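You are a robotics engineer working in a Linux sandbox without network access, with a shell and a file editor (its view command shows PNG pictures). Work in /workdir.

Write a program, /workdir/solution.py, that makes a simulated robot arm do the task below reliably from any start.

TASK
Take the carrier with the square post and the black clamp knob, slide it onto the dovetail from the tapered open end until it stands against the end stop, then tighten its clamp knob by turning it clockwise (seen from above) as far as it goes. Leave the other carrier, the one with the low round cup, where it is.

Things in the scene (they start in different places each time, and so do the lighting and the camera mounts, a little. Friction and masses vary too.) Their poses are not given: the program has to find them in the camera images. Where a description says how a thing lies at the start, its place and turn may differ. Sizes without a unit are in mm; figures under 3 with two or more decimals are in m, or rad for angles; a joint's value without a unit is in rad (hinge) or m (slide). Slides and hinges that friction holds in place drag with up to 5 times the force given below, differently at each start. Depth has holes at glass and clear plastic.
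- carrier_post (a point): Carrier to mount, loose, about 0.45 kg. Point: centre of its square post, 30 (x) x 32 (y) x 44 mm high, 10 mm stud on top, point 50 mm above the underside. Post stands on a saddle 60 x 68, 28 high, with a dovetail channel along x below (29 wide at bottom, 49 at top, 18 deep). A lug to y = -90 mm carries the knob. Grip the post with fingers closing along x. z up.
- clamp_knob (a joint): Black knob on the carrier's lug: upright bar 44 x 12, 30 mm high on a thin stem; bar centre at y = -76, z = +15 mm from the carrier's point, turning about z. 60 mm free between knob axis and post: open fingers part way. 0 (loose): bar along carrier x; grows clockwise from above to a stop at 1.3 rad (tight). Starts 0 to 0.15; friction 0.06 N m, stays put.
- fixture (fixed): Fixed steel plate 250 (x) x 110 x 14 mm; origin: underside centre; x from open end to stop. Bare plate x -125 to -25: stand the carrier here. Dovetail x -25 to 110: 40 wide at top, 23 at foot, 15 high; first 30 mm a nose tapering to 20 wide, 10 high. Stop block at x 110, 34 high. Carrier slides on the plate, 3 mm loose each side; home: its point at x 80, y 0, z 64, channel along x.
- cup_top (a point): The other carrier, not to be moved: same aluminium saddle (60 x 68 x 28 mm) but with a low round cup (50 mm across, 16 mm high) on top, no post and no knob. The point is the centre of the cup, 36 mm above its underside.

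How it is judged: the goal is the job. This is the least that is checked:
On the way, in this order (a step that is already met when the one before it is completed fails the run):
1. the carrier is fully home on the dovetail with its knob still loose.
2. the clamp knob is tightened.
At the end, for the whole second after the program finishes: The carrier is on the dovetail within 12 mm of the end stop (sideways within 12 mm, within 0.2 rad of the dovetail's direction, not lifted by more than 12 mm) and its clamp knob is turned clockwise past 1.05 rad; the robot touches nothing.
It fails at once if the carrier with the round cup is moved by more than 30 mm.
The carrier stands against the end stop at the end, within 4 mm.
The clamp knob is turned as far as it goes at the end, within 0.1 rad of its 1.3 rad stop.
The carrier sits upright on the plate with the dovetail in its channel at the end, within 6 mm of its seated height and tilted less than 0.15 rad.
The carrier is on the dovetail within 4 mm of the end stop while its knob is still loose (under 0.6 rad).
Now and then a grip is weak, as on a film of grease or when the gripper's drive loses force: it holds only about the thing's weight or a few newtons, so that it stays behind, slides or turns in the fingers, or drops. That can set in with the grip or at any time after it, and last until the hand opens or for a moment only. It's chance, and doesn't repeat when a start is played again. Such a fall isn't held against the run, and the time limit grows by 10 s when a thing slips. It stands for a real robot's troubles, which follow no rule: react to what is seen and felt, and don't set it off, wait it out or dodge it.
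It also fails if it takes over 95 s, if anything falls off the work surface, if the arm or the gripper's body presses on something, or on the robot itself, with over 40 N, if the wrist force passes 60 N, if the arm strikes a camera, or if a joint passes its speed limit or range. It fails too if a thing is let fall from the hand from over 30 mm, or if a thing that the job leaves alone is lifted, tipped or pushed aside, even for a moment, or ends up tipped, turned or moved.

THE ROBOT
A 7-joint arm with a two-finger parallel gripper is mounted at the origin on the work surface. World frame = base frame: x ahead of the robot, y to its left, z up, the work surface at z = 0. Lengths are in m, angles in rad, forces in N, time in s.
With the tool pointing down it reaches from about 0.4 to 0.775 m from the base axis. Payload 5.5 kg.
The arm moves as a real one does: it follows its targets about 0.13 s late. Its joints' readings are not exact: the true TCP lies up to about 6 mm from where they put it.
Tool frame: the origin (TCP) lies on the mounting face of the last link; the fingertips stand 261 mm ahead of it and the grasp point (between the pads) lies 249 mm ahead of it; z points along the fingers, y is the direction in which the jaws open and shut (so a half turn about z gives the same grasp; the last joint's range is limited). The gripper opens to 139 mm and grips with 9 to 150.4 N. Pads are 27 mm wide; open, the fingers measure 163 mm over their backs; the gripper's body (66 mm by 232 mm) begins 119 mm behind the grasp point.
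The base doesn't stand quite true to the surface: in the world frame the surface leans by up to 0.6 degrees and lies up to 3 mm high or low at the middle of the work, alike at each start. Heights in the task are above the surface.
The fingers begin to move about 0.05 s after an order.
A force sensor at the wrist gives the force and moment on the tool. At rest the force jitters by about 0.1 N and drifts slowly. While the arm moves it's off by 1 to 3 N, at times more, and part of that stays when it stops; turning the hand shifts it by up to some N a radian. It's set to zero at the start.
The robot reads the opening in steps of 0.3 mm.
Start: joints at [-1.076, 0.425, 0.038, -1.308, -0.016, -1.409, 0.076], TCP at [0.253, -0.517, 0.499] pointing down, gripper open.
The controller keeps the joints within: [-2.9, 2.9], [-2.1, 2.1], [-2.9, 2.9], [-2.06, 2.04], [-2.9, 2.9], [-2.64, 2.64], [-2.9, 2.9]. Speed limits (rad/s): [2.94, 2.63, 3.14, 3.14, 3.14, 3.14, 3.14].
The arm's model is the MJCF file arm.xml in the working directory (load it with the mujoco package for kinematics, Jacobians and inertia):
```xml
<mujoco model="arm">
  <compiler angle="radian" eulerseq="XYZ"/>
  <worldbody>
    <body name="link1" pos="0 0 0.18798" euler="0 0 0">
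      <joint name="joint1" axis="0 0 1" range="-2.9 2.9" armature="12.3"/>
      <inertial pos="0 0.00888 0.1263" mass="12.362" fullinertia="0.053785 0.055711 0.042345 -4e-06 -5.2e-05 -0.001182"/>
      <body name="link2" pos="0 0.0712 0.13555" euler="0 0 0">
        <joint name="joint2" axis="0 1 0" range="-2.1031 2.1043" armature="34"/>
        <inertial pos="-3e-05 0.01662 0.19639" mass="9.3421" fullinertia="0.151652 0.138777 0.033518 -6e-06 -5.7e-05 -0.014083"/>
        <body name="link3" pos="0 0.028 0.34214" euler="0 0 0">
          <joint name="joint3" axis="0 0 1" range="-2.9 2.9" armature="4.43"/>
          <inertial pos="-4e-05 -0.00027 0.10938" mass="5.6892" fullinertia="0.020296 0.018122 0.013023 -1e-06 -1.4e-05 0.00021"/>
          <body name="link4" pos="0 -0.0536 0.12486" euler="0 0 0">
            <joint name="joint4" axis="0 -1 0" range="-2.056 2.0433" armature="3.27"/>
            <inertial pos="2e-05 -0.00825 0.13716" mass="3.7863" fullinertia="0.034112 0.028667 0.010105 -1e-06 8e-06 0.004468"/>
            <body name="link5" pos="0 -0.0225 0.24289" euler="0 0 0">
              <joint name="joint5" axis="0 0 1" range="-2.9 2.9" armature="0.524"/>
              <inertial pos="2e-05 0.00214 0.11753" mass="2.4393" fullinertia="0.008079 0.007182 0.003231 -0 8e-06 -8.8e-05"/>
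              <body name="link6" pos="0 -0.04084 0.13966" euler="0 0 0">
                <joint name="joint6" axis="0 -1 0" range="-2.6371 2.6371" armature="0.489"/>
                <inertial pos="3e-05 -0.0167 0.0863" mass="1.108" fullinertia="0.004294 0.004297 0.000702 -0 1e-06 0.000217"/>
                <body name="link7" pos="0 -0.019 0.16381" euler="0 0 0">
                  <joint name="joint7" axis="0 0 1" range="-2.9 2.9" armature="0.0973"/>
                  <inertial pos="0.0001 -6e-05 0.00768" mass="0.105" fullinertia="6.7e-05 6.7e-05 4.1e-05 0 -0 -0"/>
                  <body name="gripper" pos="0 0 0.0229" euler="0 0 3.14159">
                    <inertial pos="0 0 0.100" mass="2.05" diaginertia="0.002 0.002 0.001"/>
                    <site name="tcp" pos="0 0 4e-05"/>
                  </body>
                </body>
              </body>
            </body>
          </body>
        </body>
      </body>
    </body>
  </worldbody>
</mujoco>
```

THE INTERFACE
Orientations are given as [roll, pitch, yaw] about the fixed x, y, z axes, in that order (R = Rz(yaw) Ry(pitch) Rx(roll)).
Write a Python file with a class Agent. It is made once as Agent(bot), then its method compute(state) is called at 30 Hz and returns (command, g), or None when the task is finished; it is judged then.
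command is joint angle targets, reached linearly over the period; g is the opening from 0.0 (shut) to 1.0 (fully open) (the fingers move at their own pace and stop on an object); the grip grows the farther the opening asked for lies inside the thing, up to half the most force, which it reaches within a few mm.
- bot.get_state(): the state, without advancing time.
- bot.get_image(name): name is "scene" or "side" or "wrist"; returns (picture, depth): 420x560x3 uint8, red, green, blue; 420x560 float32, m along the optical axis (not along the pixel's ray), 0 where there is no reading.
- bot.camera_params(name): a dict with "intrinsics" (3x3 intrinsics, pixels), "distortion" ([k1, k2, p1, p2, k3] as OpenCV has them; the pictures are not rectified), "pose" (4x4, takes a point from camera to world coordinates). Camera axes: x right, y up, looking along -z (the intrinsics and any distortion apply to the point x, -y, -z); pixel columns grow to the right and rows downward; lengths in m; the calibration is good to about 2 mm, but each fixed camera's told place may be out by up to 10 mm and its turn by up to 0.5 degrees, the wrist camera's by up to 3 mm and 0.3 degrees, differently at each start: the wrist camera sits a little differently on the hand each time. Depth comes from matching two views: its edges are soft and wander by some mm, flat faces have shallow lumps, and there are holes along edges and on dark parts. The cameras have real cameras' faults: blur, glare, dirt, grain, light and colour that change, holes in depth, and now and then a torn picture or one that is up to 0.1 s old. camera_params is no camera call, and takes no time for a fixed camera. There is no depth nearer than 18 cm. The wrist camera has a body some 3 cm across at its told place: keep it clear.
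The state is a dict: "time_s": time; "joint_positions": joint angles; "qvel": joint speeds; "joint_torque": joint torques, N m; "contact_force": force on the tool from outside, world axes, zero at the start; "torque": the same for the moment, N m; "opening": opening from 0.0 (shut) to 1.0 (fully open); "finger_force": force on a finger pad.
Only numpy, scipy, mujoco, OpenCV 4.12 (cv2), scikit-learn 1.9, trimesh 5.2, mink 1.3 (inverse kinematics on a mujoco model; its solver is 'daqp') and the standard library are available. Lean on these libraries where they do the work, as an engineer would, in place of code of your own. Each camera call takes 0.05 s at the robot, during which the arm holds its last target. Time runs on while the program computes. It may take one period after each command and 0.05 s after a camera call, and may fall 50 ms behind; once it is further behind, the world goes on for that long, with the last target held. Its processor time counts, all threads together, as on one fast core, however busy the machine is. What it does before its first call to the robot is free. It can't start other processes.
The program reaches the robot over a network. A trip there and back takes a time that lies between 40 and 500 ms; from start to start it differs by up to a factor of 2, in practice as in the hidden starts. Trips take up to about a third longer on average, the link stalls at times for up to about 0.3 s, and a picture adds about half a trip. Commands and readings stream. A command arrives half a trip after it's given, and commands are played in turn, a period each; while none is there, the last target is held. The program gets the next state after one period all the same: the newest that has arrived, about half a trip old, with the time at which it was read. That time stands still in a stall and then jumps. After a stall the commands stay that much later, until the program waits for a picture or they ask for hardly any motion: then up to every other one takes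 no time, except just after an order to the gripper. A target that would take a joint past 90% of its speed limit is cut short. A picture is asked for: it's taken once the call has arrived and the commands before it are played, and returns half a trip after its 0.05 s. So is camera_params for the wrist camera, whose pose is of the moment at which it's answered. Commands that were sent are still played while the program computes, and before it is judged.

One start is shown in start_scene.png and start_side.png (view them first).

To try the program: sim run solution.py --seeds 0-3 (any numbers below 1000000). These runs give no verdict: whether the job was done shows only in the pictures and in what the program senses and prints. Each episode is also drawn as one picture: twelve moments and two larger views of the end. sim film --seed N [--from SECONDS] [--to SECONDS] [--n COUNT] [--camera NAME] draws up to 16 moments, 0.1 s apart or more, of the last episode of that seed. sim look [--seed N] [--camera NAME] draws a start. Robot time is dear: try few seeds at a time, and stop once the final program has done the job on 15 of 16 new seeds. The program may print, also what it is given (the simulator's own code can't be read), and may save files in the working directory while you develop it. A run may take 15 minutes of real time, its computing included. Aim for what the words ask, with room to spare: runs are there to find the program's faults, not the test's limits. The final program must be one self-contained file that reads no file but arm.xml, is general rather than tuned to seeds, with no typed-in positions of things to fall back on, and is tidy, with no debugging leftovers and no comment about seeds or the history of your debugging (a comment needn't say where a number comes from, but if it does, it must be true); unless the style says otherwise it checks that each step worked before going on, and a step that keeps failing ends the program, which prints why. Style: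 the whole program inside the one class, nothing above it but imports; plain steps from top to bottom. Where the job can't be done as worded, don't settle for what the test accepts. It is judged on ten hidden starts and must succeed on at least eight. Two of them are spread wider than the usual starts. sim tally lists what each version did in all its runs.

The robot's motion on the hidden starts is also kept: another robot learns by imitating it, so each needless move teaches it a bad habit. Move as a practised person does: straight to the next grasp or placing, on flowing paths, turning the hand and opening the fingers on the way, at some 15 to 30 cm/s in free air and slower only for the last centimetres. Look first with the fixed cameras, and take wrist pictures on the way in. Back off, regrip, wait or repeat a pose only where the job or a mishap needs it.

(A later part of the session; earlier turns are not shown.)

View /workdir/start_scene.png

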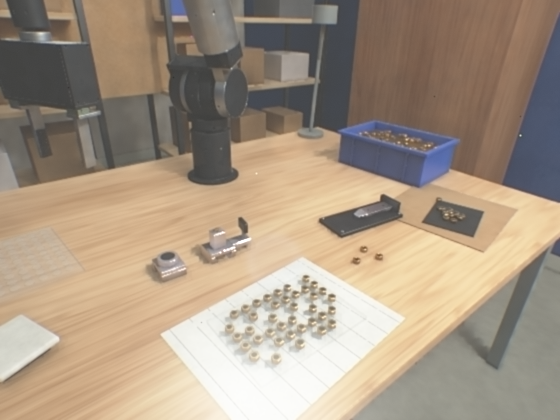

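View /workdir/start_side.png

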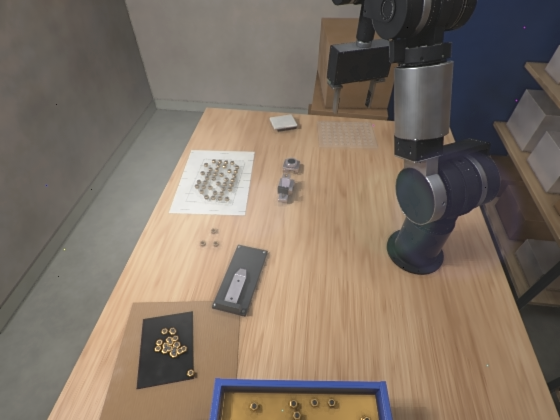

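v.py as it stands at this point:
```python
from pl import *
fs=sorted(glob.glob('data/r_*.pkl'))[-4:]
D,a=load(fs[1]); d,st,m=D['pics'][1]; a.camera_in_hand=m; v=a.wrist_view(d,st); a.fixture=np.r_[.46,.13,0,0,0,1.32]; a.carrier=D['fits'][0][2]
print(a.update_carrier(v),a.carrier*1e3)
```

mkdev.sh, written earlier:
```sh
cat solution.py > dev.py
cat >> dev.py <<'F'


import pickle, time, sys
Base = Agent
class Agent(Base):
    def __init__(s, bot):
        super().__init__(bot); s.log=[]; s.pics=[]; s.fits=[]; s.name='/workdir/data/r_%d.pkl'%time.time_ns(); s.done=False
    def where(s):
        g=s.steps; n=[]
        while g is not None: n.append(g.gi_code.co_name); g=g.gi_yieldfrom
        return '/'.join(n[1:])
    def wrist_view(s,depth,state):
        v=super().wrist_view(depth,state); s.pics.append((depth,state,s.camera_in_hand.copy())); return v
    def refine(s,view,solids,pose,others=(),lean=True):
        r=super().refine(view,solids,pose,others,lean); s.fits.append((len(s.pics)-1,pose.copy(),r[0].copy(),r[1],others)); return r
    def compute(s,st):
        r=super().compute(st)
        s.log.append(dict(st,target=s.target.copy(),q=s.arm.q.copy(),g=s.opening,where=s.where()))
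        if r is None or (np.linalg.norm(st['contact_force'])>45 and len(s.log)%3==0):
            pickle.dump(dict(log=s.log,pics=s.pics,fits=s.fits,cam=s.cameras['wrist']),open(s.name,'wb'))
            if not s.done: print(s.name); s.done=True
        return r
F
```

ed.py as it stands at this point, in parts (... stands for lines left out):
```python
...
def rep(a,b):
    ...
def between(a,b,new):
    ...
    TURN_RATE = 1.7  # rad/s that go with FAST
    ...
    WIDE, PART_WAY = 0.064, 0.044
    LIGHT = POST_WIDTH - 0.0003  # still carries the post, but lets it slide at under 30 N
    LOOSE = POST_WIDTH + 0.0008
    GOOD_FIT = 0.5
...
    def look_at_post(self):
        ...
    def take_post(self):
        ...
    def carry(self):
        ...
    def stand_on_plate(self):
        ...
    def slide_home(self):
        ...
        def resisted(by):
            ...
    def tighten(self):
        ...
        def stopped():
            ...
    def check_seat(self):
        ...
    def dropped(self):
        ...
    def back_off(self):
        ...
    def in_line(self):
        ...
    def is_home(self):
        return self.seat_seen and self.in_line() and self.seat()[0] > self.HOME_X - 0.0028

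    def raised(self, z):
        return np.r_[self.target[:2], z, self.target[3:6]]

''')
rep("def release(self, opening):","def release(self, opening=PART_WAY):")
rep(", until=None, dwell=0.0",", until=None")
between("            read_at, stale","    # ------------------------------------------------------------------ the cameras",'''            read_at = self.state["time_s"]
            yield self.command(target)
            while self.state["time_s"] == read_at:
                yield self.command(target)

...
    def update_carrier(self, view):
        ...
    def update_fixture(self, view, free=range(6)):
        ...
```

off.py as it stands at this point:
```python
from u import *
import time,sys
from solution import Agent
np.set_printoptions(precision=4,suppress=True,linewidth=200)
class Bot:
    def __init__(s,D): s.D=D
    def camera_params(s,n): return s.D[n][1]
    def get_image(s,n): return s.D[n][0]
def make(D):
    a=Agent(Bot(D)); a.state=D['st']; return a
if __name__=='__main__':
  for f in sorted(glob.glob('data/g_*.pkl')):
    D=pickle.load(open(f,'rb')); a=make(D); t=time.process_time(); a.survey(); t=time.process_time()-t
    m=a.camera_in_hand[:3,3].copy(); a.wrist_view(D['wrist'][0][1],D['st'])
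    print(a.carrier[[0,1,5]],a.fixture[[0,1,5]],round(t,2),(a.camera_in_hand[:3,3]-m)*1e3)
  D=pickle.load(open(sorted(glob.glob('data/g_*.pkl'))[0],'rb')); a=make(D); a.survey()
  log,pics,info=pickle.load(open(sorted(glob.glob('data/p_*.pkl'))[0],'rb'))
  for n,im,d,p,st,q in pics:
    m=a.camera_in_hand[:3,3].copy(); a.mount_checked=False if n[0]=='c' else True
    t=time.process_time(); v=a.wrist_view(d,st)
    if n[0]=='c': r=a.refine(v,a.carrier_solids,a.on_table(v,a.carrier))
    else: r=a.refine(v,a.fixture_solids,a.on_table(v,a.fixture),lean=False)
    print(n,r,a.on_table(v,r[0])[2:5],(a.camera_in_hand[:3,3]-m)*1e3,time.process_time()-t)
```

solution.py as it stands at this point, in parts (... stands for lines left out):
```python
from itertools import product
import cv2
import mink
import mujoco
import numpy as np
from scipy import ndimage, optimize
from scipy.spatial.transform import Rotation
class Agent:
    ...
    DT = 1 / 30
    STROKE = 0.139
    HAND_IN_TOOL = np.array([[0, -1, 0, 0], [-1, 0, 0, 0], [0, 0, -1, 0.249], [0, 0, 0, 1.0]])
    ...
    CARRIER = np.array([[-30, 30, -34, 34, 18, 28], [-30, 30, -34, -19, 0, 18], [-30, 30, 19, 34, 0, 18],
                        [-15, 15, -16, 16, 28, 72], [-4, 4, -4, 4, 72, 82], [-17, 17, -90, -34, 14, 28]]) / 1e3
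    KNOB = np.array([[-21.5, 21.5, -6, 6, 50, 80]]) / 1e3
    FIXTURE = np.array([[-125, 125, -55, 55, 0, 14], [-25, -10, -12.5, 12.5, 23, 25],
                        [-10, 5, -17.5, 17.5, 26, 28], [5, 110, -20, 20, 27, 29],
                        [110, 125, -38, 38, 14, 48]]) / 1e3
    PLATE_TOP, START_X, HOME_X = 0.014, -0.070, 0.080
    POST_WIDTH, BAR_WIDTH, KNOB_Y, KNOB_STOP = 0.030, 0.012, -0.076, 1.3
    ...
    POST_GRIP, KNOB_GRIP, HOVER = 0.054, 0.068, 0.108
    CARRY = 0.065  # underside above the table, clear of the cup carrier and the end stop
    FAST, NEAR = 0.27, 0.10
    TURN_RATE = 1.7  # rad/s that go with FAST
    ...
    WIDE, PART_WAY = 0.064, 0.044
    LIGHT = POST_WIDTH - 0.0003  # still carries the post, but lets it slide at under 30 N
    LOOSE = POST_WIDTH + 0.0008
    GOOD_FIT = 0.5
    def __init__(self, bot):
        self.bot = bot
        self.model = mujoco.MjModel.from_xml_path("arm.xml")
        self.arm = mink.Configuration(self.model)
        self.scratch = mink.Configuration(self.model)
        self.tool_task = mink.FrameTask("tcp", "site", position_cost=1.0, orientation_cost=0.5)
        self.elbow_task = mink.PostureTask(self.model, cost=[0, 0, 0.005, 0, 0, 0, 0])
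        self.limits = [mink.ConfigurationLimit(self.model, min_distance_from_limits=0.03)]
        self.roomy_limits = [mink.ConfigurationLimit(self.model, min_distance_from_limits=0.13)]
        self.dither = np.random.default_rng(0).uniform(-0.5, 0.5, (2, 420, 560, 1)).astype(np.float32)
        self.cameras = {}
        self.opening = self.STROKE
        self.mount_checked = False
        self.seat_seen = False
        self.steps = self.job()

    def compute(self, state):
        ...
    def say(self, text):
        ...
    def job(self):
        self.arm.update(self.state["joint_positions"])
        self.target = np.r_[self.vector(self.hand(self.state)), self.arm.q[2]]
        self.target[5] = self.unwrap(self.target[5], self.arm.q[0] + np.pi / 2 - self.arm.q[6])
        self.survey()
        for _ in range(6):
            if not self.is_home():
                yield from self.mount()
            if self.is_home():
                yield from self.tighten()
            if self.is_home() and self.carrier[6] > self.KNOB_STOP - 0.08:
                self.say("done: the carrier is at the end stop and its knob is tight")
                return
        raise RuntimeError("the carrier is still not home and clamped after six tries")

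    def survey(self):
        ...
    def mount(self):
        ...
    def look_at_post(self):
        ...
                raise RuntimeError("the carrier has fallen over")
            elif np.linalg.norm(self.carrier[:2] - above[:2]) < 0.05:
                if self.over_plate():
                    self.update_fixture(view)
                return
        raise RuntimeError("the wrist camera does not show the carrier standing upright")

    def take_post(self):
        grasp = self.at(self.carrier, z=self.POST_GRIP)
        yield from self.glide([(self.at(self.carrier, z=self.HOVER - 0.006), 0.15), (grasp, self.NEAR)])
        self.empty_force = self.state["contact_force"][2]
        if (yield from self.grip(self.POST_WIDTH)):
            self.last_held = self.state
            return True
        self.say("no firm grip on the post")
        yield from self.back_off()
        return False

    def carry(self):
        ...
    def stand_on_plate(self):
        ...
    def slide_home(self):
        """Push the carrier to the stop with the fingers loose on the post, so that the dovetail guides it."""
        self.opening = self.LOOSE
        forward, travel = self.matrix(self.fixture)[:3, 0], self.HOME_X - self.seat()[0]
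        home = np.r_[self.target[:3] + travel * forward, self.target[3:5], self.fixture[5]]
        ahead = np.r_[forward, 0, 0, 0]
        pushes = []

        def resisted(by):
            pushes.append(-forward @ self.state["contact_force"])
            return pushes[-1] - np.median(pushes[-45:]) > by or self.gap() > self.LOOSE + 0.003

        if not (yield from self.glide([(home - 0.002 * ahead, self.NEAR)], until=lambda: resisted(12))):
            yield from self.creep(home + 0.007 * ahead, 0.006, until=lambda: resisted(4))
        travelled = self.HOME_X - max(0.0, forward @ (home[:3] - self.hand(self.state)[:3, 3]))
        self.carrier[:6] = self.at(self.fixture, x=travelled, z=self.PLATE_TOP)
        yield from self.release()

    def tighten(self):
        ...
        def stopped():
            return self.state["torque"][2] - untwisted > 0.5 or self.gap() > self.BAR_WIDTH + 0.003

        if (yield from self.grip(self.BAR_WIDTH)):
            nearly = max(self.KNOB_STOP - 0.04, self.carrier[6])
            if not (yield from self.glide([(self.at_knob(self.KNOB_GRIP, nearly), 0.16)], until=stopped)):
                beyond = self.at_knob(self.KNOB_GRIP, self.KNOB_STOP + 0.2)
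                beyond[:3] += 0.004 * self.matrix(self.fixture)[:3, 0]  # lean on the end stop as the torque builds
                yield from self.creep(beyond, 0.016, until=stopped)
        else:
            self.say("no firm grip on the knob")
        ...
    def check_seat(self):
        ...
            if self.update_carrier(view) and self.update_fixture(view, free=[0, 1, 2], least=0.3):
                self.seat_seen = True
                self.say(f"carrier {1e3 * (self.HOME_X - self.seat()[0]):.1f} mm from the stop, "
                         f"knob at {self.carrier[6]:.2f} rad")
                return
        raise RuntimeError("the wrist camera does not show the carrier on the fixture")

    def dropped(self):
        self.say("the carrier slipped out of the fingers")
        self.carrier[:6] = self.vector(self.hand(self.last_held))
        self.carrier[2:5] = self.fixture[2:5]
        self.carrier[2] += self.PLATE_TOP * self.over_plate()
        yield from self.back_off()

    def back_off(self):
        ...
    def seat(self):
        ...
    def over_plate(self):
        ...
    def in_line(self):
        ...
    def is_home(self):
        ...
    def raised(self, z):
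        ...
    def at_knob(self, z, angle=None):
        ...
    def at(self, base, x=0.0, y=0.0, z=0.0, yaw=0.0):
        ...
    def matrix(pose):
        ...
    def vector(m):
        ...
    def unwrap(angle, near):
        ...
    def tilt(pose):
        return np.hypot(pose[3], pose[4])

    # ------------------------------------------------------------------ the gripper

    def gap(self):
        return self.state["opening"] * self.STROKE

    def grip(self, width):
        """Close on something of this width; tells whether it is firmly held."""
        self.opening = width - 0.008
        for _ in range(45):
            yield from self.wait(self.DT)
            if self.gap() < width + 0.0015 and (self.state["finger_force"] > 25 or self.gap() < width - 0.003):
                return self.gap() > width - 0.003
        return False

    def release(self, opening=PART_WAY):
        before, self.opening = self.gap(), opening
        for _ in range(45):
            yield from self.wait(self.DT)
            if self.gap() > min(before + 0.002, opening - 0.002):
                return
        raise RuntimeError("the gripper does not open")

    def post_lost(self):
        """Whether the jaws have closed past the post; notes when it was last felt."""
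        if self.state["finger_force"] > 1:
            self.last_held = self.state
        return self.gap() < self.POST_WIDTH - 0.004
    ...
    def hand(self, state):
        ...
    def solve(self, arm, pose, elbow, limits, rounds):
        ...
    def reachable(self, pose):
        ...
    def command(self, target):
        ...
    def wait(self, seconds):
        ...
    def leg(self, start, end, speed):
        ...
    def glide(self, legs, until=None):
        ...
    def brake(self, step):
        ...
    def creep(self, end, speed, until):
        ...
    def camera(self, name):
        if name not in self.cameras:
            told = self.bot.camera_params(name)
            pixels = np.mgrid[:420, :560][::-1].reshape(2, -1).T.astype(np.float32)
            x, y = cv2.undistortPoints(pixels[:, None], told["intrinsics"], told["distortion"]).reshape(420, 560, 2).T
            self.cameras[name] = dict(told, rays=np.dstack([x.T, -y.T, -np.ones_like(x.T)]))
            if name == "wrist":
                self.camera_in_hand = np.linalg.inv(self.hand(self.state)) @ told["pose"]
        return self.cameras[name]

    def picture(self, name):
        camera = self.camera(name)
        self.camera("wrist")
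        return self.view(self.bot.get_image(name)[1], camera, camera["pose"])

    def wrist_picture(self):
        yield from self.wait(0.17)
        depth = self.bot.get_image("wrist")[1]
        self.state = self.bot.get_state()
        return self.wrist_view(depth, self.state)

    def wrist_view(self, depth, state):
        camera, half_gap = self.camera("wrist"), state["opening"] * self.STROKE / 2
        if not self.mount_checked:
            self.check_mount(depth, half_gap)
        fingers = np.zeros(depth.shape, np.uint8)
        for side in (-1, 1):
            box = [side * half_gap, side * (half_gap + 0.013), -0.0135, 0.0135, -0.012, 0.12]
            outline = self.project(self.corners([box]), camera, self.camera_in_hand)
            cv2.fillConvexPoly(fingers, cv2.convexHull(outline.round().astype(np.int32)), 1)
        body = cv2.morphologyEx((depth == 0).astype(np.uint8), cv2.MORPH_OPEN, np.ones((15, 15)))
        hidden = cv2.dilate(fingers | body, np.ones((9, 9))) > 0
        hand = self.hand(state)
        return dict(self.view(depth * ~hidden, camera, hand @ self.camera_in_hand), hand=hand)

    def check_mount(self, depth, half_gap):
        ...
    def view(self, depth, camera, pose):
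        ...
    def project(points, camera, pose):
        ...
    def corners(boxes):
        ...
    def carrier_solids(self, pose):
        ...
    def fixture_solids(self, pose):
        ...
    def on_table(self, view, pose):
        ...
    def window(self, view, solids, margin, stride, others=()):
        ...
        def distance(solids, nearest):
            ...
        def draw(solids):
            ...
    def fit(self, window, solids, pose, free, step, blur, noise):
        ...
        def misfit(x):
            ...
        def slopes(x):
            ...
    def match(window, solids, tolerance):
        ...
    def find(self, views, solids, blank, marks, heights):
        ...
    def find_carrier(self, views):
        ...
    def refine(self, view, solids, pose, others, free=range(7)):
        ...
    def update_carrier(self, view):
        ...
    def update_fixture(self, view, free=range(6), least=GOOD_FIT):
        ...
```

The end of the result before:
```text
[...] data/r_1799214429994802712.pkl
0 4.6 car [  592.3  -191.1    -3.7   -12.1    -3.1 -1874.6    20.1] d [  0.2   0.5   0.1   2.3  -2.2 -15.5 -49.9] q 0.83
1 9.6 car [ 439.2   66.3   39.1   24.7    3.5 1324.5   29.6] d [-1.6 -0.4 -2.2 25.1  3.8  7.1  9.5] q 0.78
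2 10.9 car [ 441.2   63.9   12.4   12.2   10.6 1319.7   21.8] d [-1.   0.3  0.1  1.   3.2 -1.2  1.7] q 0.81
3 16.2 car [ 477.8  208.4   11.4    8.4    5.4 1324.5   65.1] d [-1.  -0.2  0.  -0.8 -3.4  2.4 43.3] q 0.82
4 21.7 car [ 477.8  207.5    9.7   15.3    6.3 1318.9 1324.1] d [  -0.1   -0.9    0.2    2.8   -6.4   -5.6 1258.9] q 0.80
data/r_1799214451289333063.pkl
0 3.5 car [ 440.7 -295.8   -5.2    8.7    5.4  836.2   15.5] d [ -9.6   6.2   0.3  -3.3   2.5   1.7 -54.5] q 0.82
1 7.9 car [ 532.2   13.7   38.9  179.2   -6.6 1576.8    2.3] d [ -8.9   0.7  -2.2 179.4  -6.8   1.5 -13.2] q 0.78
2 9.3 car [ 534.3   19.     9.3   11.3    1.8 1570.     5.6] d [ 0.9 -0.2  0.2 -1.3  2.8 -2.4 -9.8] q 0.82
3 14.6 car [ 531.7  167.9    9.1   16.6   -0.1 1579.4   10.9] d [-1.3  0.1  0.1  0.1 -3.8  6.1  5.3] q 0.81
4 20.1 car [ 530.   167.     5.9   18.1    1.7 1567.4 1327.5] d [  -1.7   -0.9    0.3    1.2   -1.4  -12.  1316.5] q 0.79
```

```bash
cd /workdir; cat > ed2.py <<'E'
exec(open('ed.py').read().split('rep("[-17')[0])
rep("        self.carrier[2] += self.PLATE_TOP * self.over_plate()\n","        self.carrier[2] += self.PLATE_TOP  # it may have landed on the plate\n")
between("    def grip(","    def release(",'''    def grip(self, width):
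        """Close on something of this width, once more if the grip is weak; tells whether it is firmly held."""
        for _ in range(2):
            self.opening, touching = width - 0.008, 0
            for _ in range(45):
                yield from self.wait(self.DT)
                if self.gap() < width - 0.003:
                    return False
                touching += self.gap() < width + 0.0015
                if touching and self.state["finger_force"] > 25:
                    return True
                if touching > 6:
                    break
            yield from self.release(self.PART_WAY)
        return False

''')
rep('''        travelled = self.HOME_X - max(0.0, forward @ (home[:3] - self.hand(self.state)[:3, 3]))
        self.carrier[:6] = self.at(self.fixture, x=travelled, z=self.PLATE_TOP)
        yield from self.release()
''','''        yield from self.release(self.PART_WAY)
        short = max(0.0, forward @ (home[:3] - self.hand(self.state)[:3, 3]))
        self.carrier[:6] = self.at(self.fixture, x=self.HOME_X - short, z=self.PLATE_TOP)
''')
rep("self.release()","self.release(self.PART_WAY)")
rep("def release(self, opening=PART_WAY):","def release(self, opening):")
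rep("        self.steps = self.job()\n",'''        self.state = self.last_held = self.empty_force = None
        self.carrier = self.fixture = self.camera_in_hand = None
        self.target = None  # the hand's commanded pose, with the wish for joint 3 as a seventh entry
        self.steps = self.job()
''')
rep('''        camera = self.camera(name)
        self.camera("wrist")
''','''        camera = self.camera(name)
''')
rep('''        self.survey()
''','''        self.camera_in_hand = np.linalg.inv(self.hand(self.state)) @ self.camera("wrist")["pose"]
        self.survey()
''')
rep('''            if name == "wrist":
                self.camera_in_hand = np.linalg.inv(self.hand(self.state)) @ told["pose"]
''','')
rep('''    def take_post(self):
''','''    def take_post(self):
        """Go down round the post and close on it; tells whether it is firmly held."""
''')
rep('''    def dropped(self):
''','''    def dropped(self):
        """Expect the carrier below where it was last felt, and clear the way for a new look."""
''')
rep('''    def wrist_view(self, depth, state):
''','''    def wrist_view(self, depth, state):
        """A view through the wrist camera, with the fingers and the gripper's body blanked out."""
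''')
open('solution.py','w').write(s)
E
python ed2.py; awk 'length>120' solution.py; sed -n 1,330p solution.py
cat > v.py <<'E'
from off import *
for f in sorted(glob.glob('data/g_*.pkl')):
    D=pickle.load(open(f,'rb')); a=make(D); S=[]; m=a.match; fit=a.fit; flag=[0]
    def ft(*x): flag[0]=1; return fit(*x)
    def mm(*x):
        r=m(*x)
        if flag[0]: S.append(r); flag[0]=0
        return r
    a.fit=ft;a.match=mm; V=[a.picture('scene'),a.picture('side')]
    a.find_carrier(V); c=np.reshape(S,(-1,2)).mean(1); S.clear(); a.find(V,a.fixture_solids,np.zeros(6),[[.118,0]],(.032,.06)); print(c.round(2),np.reshape(S,(-1,2)).mean(1).round(2))
E
python v.py
```

```text
from itertools import product

import cv2
import mink
import mujoco
import numpy as np
from scipy import ndimage, optimize
from scipy.spatial.transform import Rotation


class Agent:
    """Slides the post carrier onto the dovetail and tightens its knob.

    A pose is [x, y, z, roll, pitch, yaw]; the carrier's has the knob angle as a seventh entry.
    Carrier and fixture have their origin at the centre of the underside. The hand's frame lies
    at the grasp point, with z up, the jaws along x and the wrist camera on the -y side.
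    """

    DT = 1 / 30
    STROKE = 0.139
    HAND_IN_TOOL = np.array([[0, -1, 0, 0], [-1, 0, 0, 0], [0, 0, -1, 0.249], [0, 0, 0, 1.0]])

    # Shapes as boxes: x from, x to, y from, y to, z from, z to.
    CARRIER = np.array([[-30, 30, -34, 34, 18, 28], [-30, 30, -34, -19, 0, 18], [-30, 30, 19, 34, 0, 18],
                        [-15, 15, -16, 16, 28, 72], [-4, 4, -4, 4, 72, 82], [-17, 17, -90, -34, 14, 28]]) / 1e3
    KNOB = np.array([[-21.5, 21.5, -6, 6, 50, 80]]) / 1e3
    FIXTURE = np.array([[-125, 125, -55, 55, 0, 14], [-25, -10, -12.5, 12.5, 23, 25],
                        [-10, 5, -17.5, 17.5, 26, 28], [5, 110, -20, 20, 27, 29],
                        [110, 125, -38, 38, 14, 48]]) / 1e3
    PLATE_TOP, START_X, HOME_X = 0.014, -0.070, 0.080
    POST_WIDTH, BAR_WIDTH, KNOB_Y, KNOB_STOP = 0.030, 0.012, -0.076, 1.3

    # Heights of the grasp point above the carrier's underside.
    POST_GRIP, KNOB_GRIP, HOVER = 0.054, 0.068, 0.108
    CARRY = 0.065  # underside above the table, clear of the cup carrier and the end stop
    FAST, NEAR = 0.27, 0.10
    TURN_RATE = 1.7  # rad/s that go with FAST

    # Openings of the jaws.
    WIDE, PART_WAY = 0.064, 0.044
    LIGHT = POST_WIDTH - 0.0003  # still carries the post, but lets it slide at under 30 N
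    LOOSE = POST_WIDTH + 0.0008
    GOOD_FIT = 0.5

    def __init__(self, bot):
        self.bot = bot
        self.model = mujoco.MjModel.from_xml_path("arm.xml")
        self.arm = mink.Configuration(self.model)
        self.scratch = mink.Configuration(self.model)
        self.tool_task = mink.FrameTask("tcp", "site", position_cost=1.0, orientation_cost=0.5)
        self.elbow_task = mink.PostureTask(self.model, cost=[0, 0, 0.005, 0, 0, 0, 0])
        self.limits = [mink.ConfigurationLimit(self.model, min_distance_from_limits=0.03)]
        self.roomy_limits = [mink.ConfigurationLimit(self.model, min_distance_from_limits=0.13)]
        self.dither = np.random.default_rng(0).uniform(-0.5, 0.5, (2, 420, 560, 1)).astype(np.float32)
        self.cameras = {}
        self.opening = self.STROKE
        self.mount_checked = False
        self.seat_seen = False
        self.state = self.last_held = self.empty_force = None
        self.carrier = self.fixture = self.camera_in_hand = None
        self.target = None  # the hand's commanded pose, with the wish for joint 3 as a seventh entry
        self.steps = self.job()

    def compute(self, state):
        self.state = state
        try:
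            return next(self.steps, None)
        except RuntimeError as reason:
            self.say(f"stopped: {reason}")
            return None

    def say(self, text):
        print(f"{self.state['time_s']:5.1f} s  {text}")

    # ------------------------------------------------------------------ the job

    def job(self):
        self.arm.update(self.state["joint_positions"])
        self.target = np.r_[self.vector(self.hand(self.state)), self.arm.q[2]]
        self.target[5] = self.unwrap(self.target[5], self.arm.q[0] + np.pi / 2 - self.arm.q[6])
        self.camera_in_hand = np.linalg.inv(self.hand(self.state)) @ self.camera("wrist")["pose"]
        self.survey()
        for _ in range(6):
            if not self.is_home():
                yield from self.mount()
            if self.is_home():
                yield from self.tighten()
            if self.is_home() and self.carrier[6] > self.KNOB_STOP - 0.08:
                self.say("done: the carrier is at the end stop and its knob is tight")
                return
        raise RuntimeError("the carrier is still not home and clamped after six tries")

    def survey(self):
        """Find the carrier and the fixture roughly, with the fixed cameras."""
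        for _ in range(3):
            views = [self.picture("scene"), self.picture("side")]
            self.carrier = self.find_carrier(views)
            self.fixture = self.find(views, self.fixture_solids, np.zeros(6), [[0.118, 0]], (0.032, 0.06))
            if self.carrier is not None and self.fixture is not None:
                return
        raise RuntimeError("the fixed cameras do not show the carrier and the fixture")

    def mount(self):
        """One try at bringing the carrier from where it is to the end stop."""
        self.seat_seen = False
        yield from self.look_at_post()
        if not (yield from self.take_post()):
            return
        if not self.in_line():
            if not (yield from self.carry()) or not (yield from self.stand_on_plate()):
                return
        yield from self.slide_home()
        up = self.raised(self.carrier[2] + self.HOVER)
        yield from self.glide([(up, 0.15), (self.at_knob(self.HOVER), self.FAST)])
        yield from self.check_seat()

    def look_at_post(self):
        """Come to just above the post and measure the carrier with the wrist camera."""
        self.opening = self.WIDE
        height = self.HOVER + 0.012
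        for _ in range(5):
            above = self.at(self.carrier, z=height)
            yield from self.glide([(self.reachable(above), self.FAST)])
            view = yield from self.wrist_picture()
            if not self.update_carrier(view):
                found = self.find_carrier([self.picture("scene"), self.picture("side")])
                if found is None:
                    height += 0.05
                else:
                    self.carrier, height = found, self.HOVER + 0.027
            elif self.tilt(self.carrier) > 0.45:
                raise RuntimeError("the carrier has fallen over")
            elif np.linalg.norm(self.carrier[:2] - above[:2]) < 0.05:
                if self.over_plate():
                    self.update_fixture(view)
                return
        raise RuntimeError("the wrist camera does not show the carrier standing upright")

    def take_post(self):
        """Go down round the post and close on it; tells whether it is firmly held."""
        grasp = self.at(self.carrier, z=self.POST_GRIP)
        yield from self.glide([(self.at(self.carrier, z=self.HOVER - 0.006), 0.15), (grasp, self.NEAR)])
        self.empty_force = self.state["contact_force"][2]
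        if (yield from self.grip(self.POST_WIDTH)):
            self.last_held = self.state
            return True
        self.say("no firm grip on the post")
        yield from self.back_off()
        return False

    def carry(self):
        """Bring the carrier to just above the bare plate; tells whether it is still in the hand."""
        low = self.reachable(self.at(self.fixture, x=self.START_X, z=self.PLATE_TOP + 0.027 + self.POST_GRIP))
        high = low.copy()
        high[2] = self.fixture[2] + self.CARRY + self.POST_GRIP
        if np.linalg.norm(low[:2] - self.target[:2]) < 0.03 and self.carrier[2] < self.fixture[2] + 0.02:
            legs = [(self.raised(low[2]), 0.15), (low, self.NEAR)]
        else:
            legs = [(self.raised(max(high[2], self.target[2] + 0.03)), 0.18), (high, self.FAST), (low, 0.12)]
        if (yield from self.glide(legs, until=self.post_lost)):
            yield from self.dropped()
            return False
        return True

    def stand_on_plate(self):
        """Lower the carrier in line with the dovetail, allowing for how it hangs in the hand."""
        self.opening = self.LIGHT
        view = yield from self.wrist_picture()
        pressing = self.state["contact_force"][2] > self.empty_force + 15
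        if self.post_lost() or self.state["finger_force"] < 0.3 or pressing:
            yield from self.dropped()
            return False
        as_gripped = self.at(self.vector(view["hand"]), z=-self.POST_GRIP)
        self.carrier[:6] = as_gripped
        self.update_fixture(view)
        held, quality = self.refine(view, self.carrier_solids, self.carrier, self.fixture_solids(self.fixture))
        if quality < self.GOOD_FIT or self.tilt(held) > 0.12:
            self.say("the carrier has turned in the fingers")
            held = as_gripped
        shift = self.vector(np.linalg.inv(self.matrix(as_gripped)) @ self.matrix(held))
        if abs(shift[0]) > 0.005 or abs(shift[5]) > 0.08:
            yield from self.dropped()
            return False
        place = self.at(self.fixture, x=self.START_X, z=self.PLATE_TOP + 0.0007)
        hand = self.matrix(place) @ np.linalg.inv(self.matrix(held)) @ view["hand"]
        yield from self.glide([(self.vector(hand), 0.07)])

        self.opening = self.LOOSE
        self.carrier[:6] = place
        view = yield from self.wrist_picture()
        if self.update_carrier(view) and self.update_fixture(view):
            post = np.linalg.inv(view["hand"]) @ self.matrix(self.carrier) @ [0, 0, self.POST_GRIP, 1]
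            if self.in_line() and np.linalg.norm(post[:3]) < 0.008:
                return True
        self.say("the carrier does not stand in line with the dovetail: taking it again")
        yield from self.back_off()
        return False

    def slide_home(self):
        """Push the carrier to the stop with the fingers loose on the post, so that the dovetail guides it."""
        self.opening = self.LOOSE
        forward, travel = self.matrix(self.fixture)[:3, 0], self.HOME_X - self.seat()[0]
        home = np.r_[self.target[:3] + travel * forward, self.target[3:5], self.fixture[5]]
        ahead = np.r_[forward, 0, 0, 0]
        pushes = []

        def resisted(by):
            pushes.append(-forward @ self.state["contact_force"])
            return pushes[-1] - np.median(pushes[-45:]) > by or self.gap() > self.LOOSE + 0.003

        if not (yield from self.glide([(home - 0.002 * ahead, self.NEAR)], until=lambda: resisted(12))):
            yield from self.creep(home + 0.007 * ahead, 0.006, until=lambda: resisted(4))
        yield from self.release(self.PART_WAY)
        short = max(0.0, forward @ (home[:3] - self.hand(self.state)[:3, 3]))
        self.carrier[:6] = self.at(self.fixture, x=self.HOME_X - short, z=self.PLATE_TOP)

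    def tighten(self):
        """Turn the knob until it is felt to stop, then withdraw to where the camera sees the result."""
        self.opening = self.PART_WAY
        yield from self.glide([(self.at_knob(self.HOVER - 0.006), 0.15), (self.at_knob(self.KNOB_GRIP), self.NEAR)])
        untwisted = self.state["torque"][2]

        def stopped():
            return self.state["torque"][2] - untwisted > 0.5 or self.gap() > self.BAR_WIDTH + 0.003

        if (yield from self.grip(self.BAR_WIDTH)):
            nearly = max(self.KNOB_STOP - 0.04, self.carrier[6])
            if not (yield from self.glide([(self.at_knob(self.KNOB_GRIP, nearly), 0.16)], until=stopped)):
                beyond = self.at_knob(self.KNOB_GRIP, self.KNOB_STOP + 0.2)
                beyond[:3] += 0.004 * self.matrix(self.fixture)[:3, 0]  # lean on the end stop as the torque builds
                yield from self.creep(beyond, 0.016, until=stopped)
        else:
            self.say("no firm grip on the knob")
        yield from self.release(self.PART_WAY)
        up = self.raised(self.carrier[2] + self.HOVER)
        away = np.r_[self.at(self.carrier, y=-0.02, z=self.HOVER + 0.02)[:3], up[3:]]
        yield from self.glide([(up, 0.15), (away, 0.2)])
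        yield from self.check_seat()

    def check_seat(self):
        """Measure carrier and fixture in one picture."""
        for _ in range(3):
            view = yield from self.wrist_picture()
            if self.update_carrier(view) and self.update_fixture(view, free=[0, 1, 2], least=0.3):
                self.seat_seen = True
                self.say(f"carrier {1e3 * (self.HOME_X - self.seat()[0]):.1f} mm from the stop, "
                         f"knob at {self.carrier[6]:.2f} rad")
                return
        raise RuntimeError("the wrist camera does not show the carrier on the fixture")

    def dropped(self):
        """Expect the carrier below where it was last felt, and clear the way for a new look."""
        self.say("the carrier slipped out of the fingers")
        self.carrier[:6] = self.vector(self.hand(self.last_held))
        self.carrier[2:5] = self.fixture[2:5]
        self.carrier[2] += self.PLATE_TOP  # it may have landed on the plate
        yield from self.back_off()

    def back_off(self):
        """Open the fingers and rise clear of the post."""
        yield from self.release(self.WIDE)
        if self.target[2] < self.carrier[2] + self.HOVER:
            yield from self.glide([(self.raised(self.carrier[2] + self.HOVER + 0.012), 0.15)])

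    # ------------------------------------------------------------------ where things stand

    def seat(self):
        """The carrier's pose in the fixture's frame."""
        return self.vector(np.linalg.inv(self.matrix(self.fixture)) @ self.matrix(self.carrier))

    def over_plate(self):
        return bool((np.abs(self.seat()[:2]) < [0.125, 0.055]).all())

    def in_line(self):
        """Whether the carrier stands on the plate, either on the dovetail or squarely before its nose."""
        seat = self.seat()
        aside, askew = (0.008, 0.25) if seat[0] > -0.055 else (0.004, 0.08)
        upright = abs(seat[2] - self.PLATE_TOP) < 0.004 and self.tilt(seat) < 0.08
        return upright and self.over_plate() and abs(seat[1]) < aside and abs(seat[5]) < askew

    def is_home(self):
        return self.seat_seen and self.in_line() and self.seat()[0] > self.HOME_X - 0.0022

    def raised(self, z):
        return np.r_[self.target[:2], z, self.target[3:6]]

    def at_knob(self, z, angle=None):
        angle = self.carrier[6] if angle is None else angle
        return self.at(self.carrier, y=self.KNOB_Y, z=z, yaw=np.pi / 2 - angle)

    def at(self, base, x=0.0, y=0.0, z=0.0, yaw=0.0):
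        return self.vector(self.matrix(base) @ self.matrix([x, y, z, 0, 0, yaw]))

    @staticmethod
    def matrix(pose):
        m = np.eye(4)
        m[:3, :3] = Rotation.from_euler("xyz", pose[3:6]).as_matrix()
        m[:3, 3] = pose[:3]
        return m

    @staticmethod
    def vector(m):
        return np.r_[m[:3, 3], Rotation.from_matrix(m[:3, :3]).as_euler("xyz")]

    @staticmethod
    def unwrap(angle, near):
        return near + (angle - near + np.pi) % (2 * np.pi) - np.pi

    @staticmethod
    def tilt(pose):
        return np.hypot(pose[3], pose[4])

    # ------------------------------------------------------------------ the gripper

    def gap(self):
        return self.state["opening"] * self.STROKE

    def grip(self, width):
        """Close on something of this width, once more if the grip is weak; tells whether it is firmly held."""
        for _ in range(2):
            self.opening, touching = width - 0.008, 0
            for _ in range(45):
                yield from self.wait(self.DT)
                if self.gap() < width - 0.003:
                    return False
                touching += self.gap() < width + 0.0015
                if touching and self.state["finger_force"] > 25:
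                    return True
                if touching > 6:
                    break
[0.85 0.85 0.86 0.85] [0.88 0.87 0.88 0.44]
[0.86 0.86 0.85 0.39] [0.9  0.89 0.9  0.9 ]
[0.86 0.86 0.86 0.44] [0.86 0.51 0.85 0.85]
[0.87 0.86 0.87 0.87] [0.83 0.49 0.84 0.35]
[0.78 0.78 0.78 0.79] [0.88 0.54 0.87 0.87]
[0.82 0.82 0.81 0.81] [0.84 0.51 0.84 0.52]
[0.89 0.89 0.89 0.41] [0.83 0.5  0.83 0.82]
[0.89 0.88 0.89 0.88] [0.89 0.54 0.88 0.88]
[0.8  0.79 0.79 0.8 ] [0.89 0.54 0.89 0.89]
[0.79 0.78 0.78 0.78] [0.87 0.54 0.87 0.86]
[0.79 0.79 0.79 0.79] [0.9  0.89 0.89 0.89]
[0.82 0.81 0.81 0.82] [0.54 0.79 0.8  0.8 ]
```

```bash
cd /workdir; sed -i 's/abs(seat\[2\] - self.PLATE_TOP) < 0.004/abs(seat[2] - self.PLATE_TOP) < 0.007/' solution.py; sim run solution.py --seeds 100-107 | grep -v "printed:"
```

```text
seed 100: ran (24.79 s, 0.53 s of it while the program computed)
  peaks (forces smoothed over 0.04 s; joint_speed as a share of its limit): {'wrist_N': 13.69, 'joint_speed': 0.55}
     17.2 s  carrier 0.7 mm from the stop, knob at 0.09 rad
     23.2 s  carrier 0.5 mm from the stop, knob at 1.26 rad
     23.2 s  done: the carrier is at the end stop and its knob is tight
seed 101: ran (21.42 s, 0.59 s of it while the program computed)
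  peaks (forces smoothed over 0.04 s; joint_speed as a share of its limit): {'wrist_N': 10.65, 'joint_speed': 0.68}
     14.6 s  carrier -0.7 mm from the stop, knob at -0.00 rad
     19.9 s  carrier 0.7 mm from the stop, knob at 1.30 rad
     19.9 s  done: the carrier is at the end stop and its knob is tight
seed 102: ran (24.35 s, 0.54 s of it while the program computed)
  peaks (forces smoothed over 0.04 s; joint_speed as a share of its limit): {'wrist_N': 14.28, 'joint_speed': 0.57}
     16.9 s  carrier 0.3 mm from the stop, knob at 0.08 rad
     22.8 s  carrier -0.3 mm from the stop, knob at 1.29 rad
     22.8 s  done: the carrier is at the end stop and its knob is tight
seed 103: ran (25.41 s, 0.54 s of it while the program computed)
  peaks (forces smoothed over 0.04 s; joint_speed as a share of its limit): {'wrist_N': 20.89, 'joint_speed': 0.53}
     10.1 s  the carrier has turned in the fingers
     17.4 s  carrier -0.5 mm from the stop, knob at 0.12 rad
     23.9 s  carrier 1.4 mm from the stop, knob at 1.28 rad
     23.9 s  done: the carrier is at the end stop and its knob is tight
seed 104: ran (21.77 s, 0.53 s of it while the program computed)
  peaks (forces smoothed over 0.04 s; joint_speed as a share of its limit): {'wrist_N': 11.94, 'joint_speed': 0.57}
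     14.9 s  carrier -0.4 mm from the stop, knob at 0.11 rad
     20.3 s  carrier 0.4 mm from the stop, knob at 1.29 rad
     20.3 s  done: the carrier is at the end stop and its knob is tight
seed 105: ran (23.9 s, 0.54 s of it while the program computed)
  peaks (forces smoothed over 0.04 s; joint_speed as a share of its limit): {'wrist_N': 14.54, 'joint_speed': 0.54}
     16.4 s  carrier -0.5 mm from the stop, knob at -0.01 rad
     22.4 s  carrier 1.3 mm from the stop, knob at 1.31 rad
     22.4 s  done: the carrier is at the end stop and its knob is tight
seed 106: ran (23.6 s, 0.57 s of it while the program computed)
  peaks (forces smoothed over 0.04 s; joint_speed as a share of its limit): {'wrist_N': 12.61, 'joint_speed': 0.55}
     16.6 s  carrier -0.7 mm from the stop, knob at -0.00 rad
     22.1 s  carrier 0.8 mm from the stop, knob at 1.31 rad
     22.1 s  done: the carrier is at the end stop and its knob is tight
seed 107: ran (22.81 s, 0.61 s of it while the program computed)
  peaks (forces smoothed over 0.04 s; joint_speed as a share of its limit): {'wrist_N': 11.81, 'joint_speed': 0.54}
     15.8 s  carrier -0.3 mm from the stop, knob at 0.02 rad
     21.3 s  carrier 0.8 mm from the stop, knob at 1.29 rad
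     21.3 s  done: the carrier is at the end stop and its knob is tight
seed 100 drawn, picture: /workdir/pics/film_47_100.png
seed 101 drawn, picture: /workdir/pics/film_47_101.png
seed 102 drawn, picture: /workdir/pics/film_47_102.png
seed 103 drawn, picture: /workdir/pics/film_47_103.png
seed 104 drawn, picture: /workdir/pics/film_47_104.png
seed 105 drawn, picture: /workdir/pics/film_47_105.png
seed 106 drawn, picture: /workdir/pics/film_47_106.png
seed 107 drawn, picture: /workdir/pics/film_47_107.png
8 run
```

```bash
cd /workdir; sim run solution.py --seeds 108-115 | grep -v -E "printed:|drawn"; sim tally | tail -8; python - <<'E'
import cv2,glob,numpy as np
T=[]
for s in range(100,116):
    im=cv2.imread(sorted(glob.glob(f'pics/film_*_{s}.png'))[-1])
    T.append(np.hstack([cv2.resize(im[780:1000,200:460],(260,220)),cv2.resize(im[450:675,900:1200][70:190,30:240],(300,220))]))
    cv2.putText(T[-1],str(s),(4,18),0,.6,(0,0,255),2)
cv2.imwrite('o.png',np.vstack([np.hstack(T[i:i+4]) for i in range(0,16,4)]))
E
```

View /workdir/o.png

View /workdir/pics/film_47_103.png

```text
seed 108: ran (23.24 s, 0.54 s of it while the program computed)
  peaks (forces smoothed over 0.04 s; joint_speed as a share of its limit): {'wrist_N': 11.9, 'joint_speed': 0.55}
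     16.0 s  carrier 0.3 mm from the stop, knob at 0.02 rad
     21.7 s  carrier 0.2 mm from the stop, knob at 1.27 rad
     21.7 s  done: the carrier is at the end stop and its knob is tight
seed 109: ran (24.51 s, 0.6 s of it while the program computed)
  peaks (forces smoothed over 0.04 s; joint_speed as a share of its limit): {'wrist_N': 17.71, 'joint_speed': 0.57}
     16.9 s  carrier -0.1 mm from the stop, knob at 0.00 rad
     22.9 s  carrier -0.6 mm from the stop, knob at 1.28 rad
     22.9 s  done: the carrier is at the end stop and its knob is tight
seed 110: ran (24.54 s, 0.66 s of it while the program computed)
  peaks (forces smoothed over 0.04 s; joint_speed as a share of its limit): {'wrist_N': 13.62, 'joint_speed': 0.64}
     16.9 s  carrier 0.1 mm from the stop, knob at 0.13 rad
     23.0 s  carrier -0.2 mm from the stop, knob at 1.29 rad
     23.0 s  done: the carrier is at the end stop and its knob is tight
seed 111: ran (25.04 s, 0.72 s of it while the program computed)
  peaks (forces smoothed over 0.04 s; joint_speed as a share of its limit): {'wrist_N': 13.09, 'joint_speed': 0.58}
     17.5 s  carrier -1.1 mm from the stop, knob at 0.07 rad
     23.5 s  carrier 0.6 mm from the stop, knob at 1.30 rad
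     23.5 s  done: the carrier is at the end stop and its knob is tight
seed 112: ran (22.86 s, 0.5 s of it while the program computed)
  peaks (forces smoothed over 0.04 s; joint_speed as a share of its limit): {'wrist_N': 13.65, 'joint_speed': 0.57}
     15.8 s  carrier -1.1 mm from the stop, knob at 0.11 rad
     21.3 s  carrier 0.0 mm from the stop, knob at 1.29 rad
     21.3 s  done: the carrier is at the end stop and its knob is tight
seed 113: ran (21.3 s, 0.5 s of it while the program computed)
  peaks (forces smoothed over 0.04 s; joint_speed as a share of its limit): {'wrist_N': 9.89, 'joint_speed': 0.54}
     14.6 s  carrier -0.5 mm from the stop, knob at 0.00 rad
     19.8 s  carrier 0.8 mm from the stop, knob at 1.31 rad
     19.8 s  done: the carrier is at the end stop and its knob is tight
seed 114: ran (22.63 s, 0.53 s of it while the program computed)
  peaks (forces smoothed over 0.04 s; joint_speed as a share of its limit): {'wrist_N': 13.44, 'joint_speed': 0.62}
     15.5 s  carrier -0.9 mm from the stop, knob at 0.01 rad
     21.1 s  carrier 0.5 mm from the stop, knob at 1.31 rad
     21.1 s  done: the carrier is at the end stop and its knob is tight
seed 115: ran (23.32 s, 0.47 s of it while the program computed)
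  peaks (forces smoothed over 0.04 s; joint_speed as a share of its limit): {'wrist_N': 14.29, 'joint_speed': 0.54}
     15.8 s  carrier -0.6 mm from the stop, knob at 0.03 rad
     21.8 s  carrier -0.4 mm from the stop, knob at 1.30 rad
     21.8 s  done: the carrier is at the end stop and its knob is tight
8 run
version 7, tA.py: 1 runs, on seeds 20; peak wrist force 36 N, highest fall 43 mm, largest shift of a thing to be left alone 0 mm
version 8, tB.py: 1 runs, on seeds 21; peak wrist force 13 N, highest fall 33 mm, largest shift of a thing to be left alone 0 mm
version 9, tC.py: 1 runs, on seeds 22; peak wrist force 13 N, highest fall 0 mm, largest shift of a thing to be left alone 0 mm
version 10, tD.py: 1 runs, on seeds 23; peak wrist force 17 N, highest fall 49 mm, largest shift of a thing to be left alone 0 mm
version 11, tA.py: 1 runs, on seeds 20; peak wrist force 11 N, highest fall 38 mm, largest shift of a thing to be left alone 0 mm
version 12, tB.py: 1 runs, on seeds 21; peak wrist force 12 N, highest fall 0 mm, largest shift of a thing to be left alone 0 mm
version 13, tC.py: 1 runs, on seeds 24; peak wrist force 24 N, highest fall 0 mm, largest shift of a thing to be left alone 0 mm
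version 14, solution.py as it stands: 16 runs, on seeds 100-115; peak wrist force 21 N, highest fall 0 mm, largest shift of a thing to be left alone 0 mm
```

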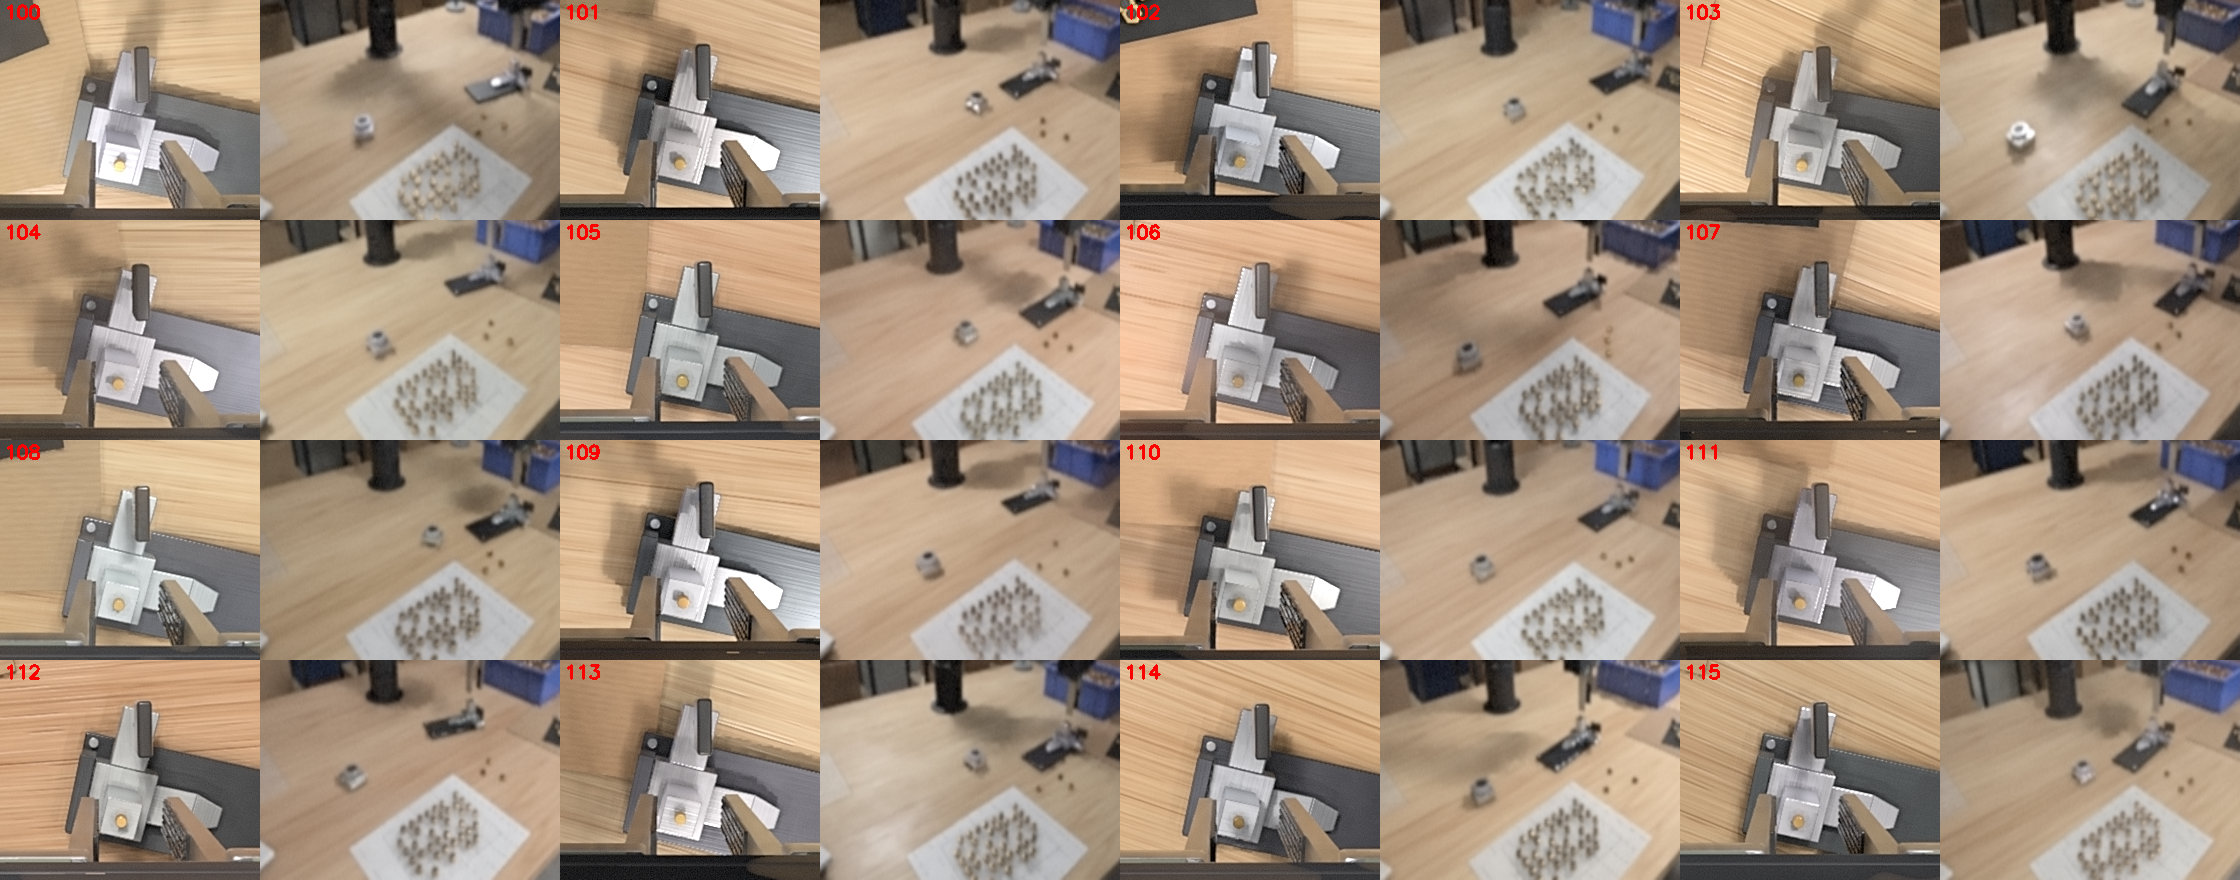

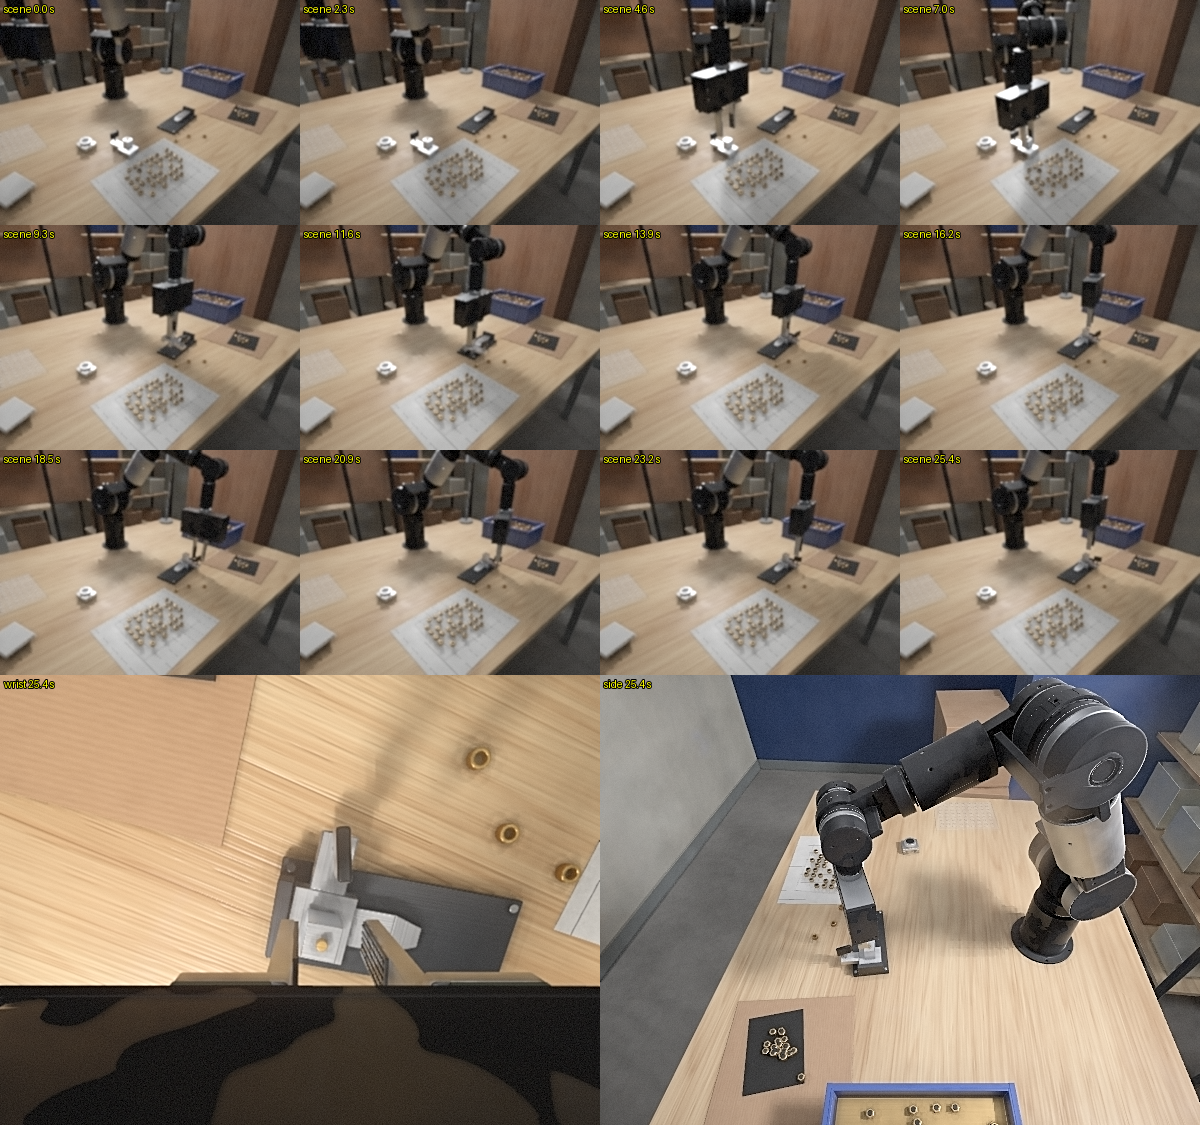

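```bash
cd /workdir; sim tally | head -8; mkdir -p /tmp/dev; for f in *.py; do [ $f = solution.py ] || mv $f /tmp/dev; done; mv data mkdev.sh fits.txt o*.png *_all.png /tmp/dev; rm -rf __pycache__; ls; sim tally | tail -1
```

```text
versions 1-2: 15 runs
version 3, dev.py: 3 runs, on seeds 0-2; peak wrist force 13 N, highest fall 0 mm, largest shift of a thing to be left alone 0 mm
version 4, exp.py: 2 runs, on seeds 3-4; peak wrist force 36 N, highest fall 0 mm, largest shift of a thing to be left alone 0 mm
version 5, dev.py: 4 runs, on seeds 3-6; peak wrist force 17 N, highest fall 0 mm, largest shift of a thing to be left alone 0 mm
version 6, dev.py: 8 runs, on seeds 7-14; peak wrist force 22 N, highest fall 0 mm, largest shift of a thing to be left alone 0 mm
version 7, tA.py: 1 runs, on seeds 20; peak wrist force 36 N, highest fall 43 mm, largest shift of a thing to be left alone 0 mm
version 8, tB.py: 1 runs, on seeds 21; peak wrist force 13 N, highest fall 33 mm, largest shift of a thing to be left alone 0 mm
version 9, tC.py: 1 runs, on seeds 22; peak wrist force 13 N, highest fall 0 mm, largest shift of a thing to be left alone 0 mm
arm.xml
pics
solution.py
start_scene.png
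start_side.png
version 14, solution.py as it stands: 16 runs, on seeds 100-115; peak wrist force 21 N, highest fall 0 mm, largest shift of a thing to be left alone 0 mm
```

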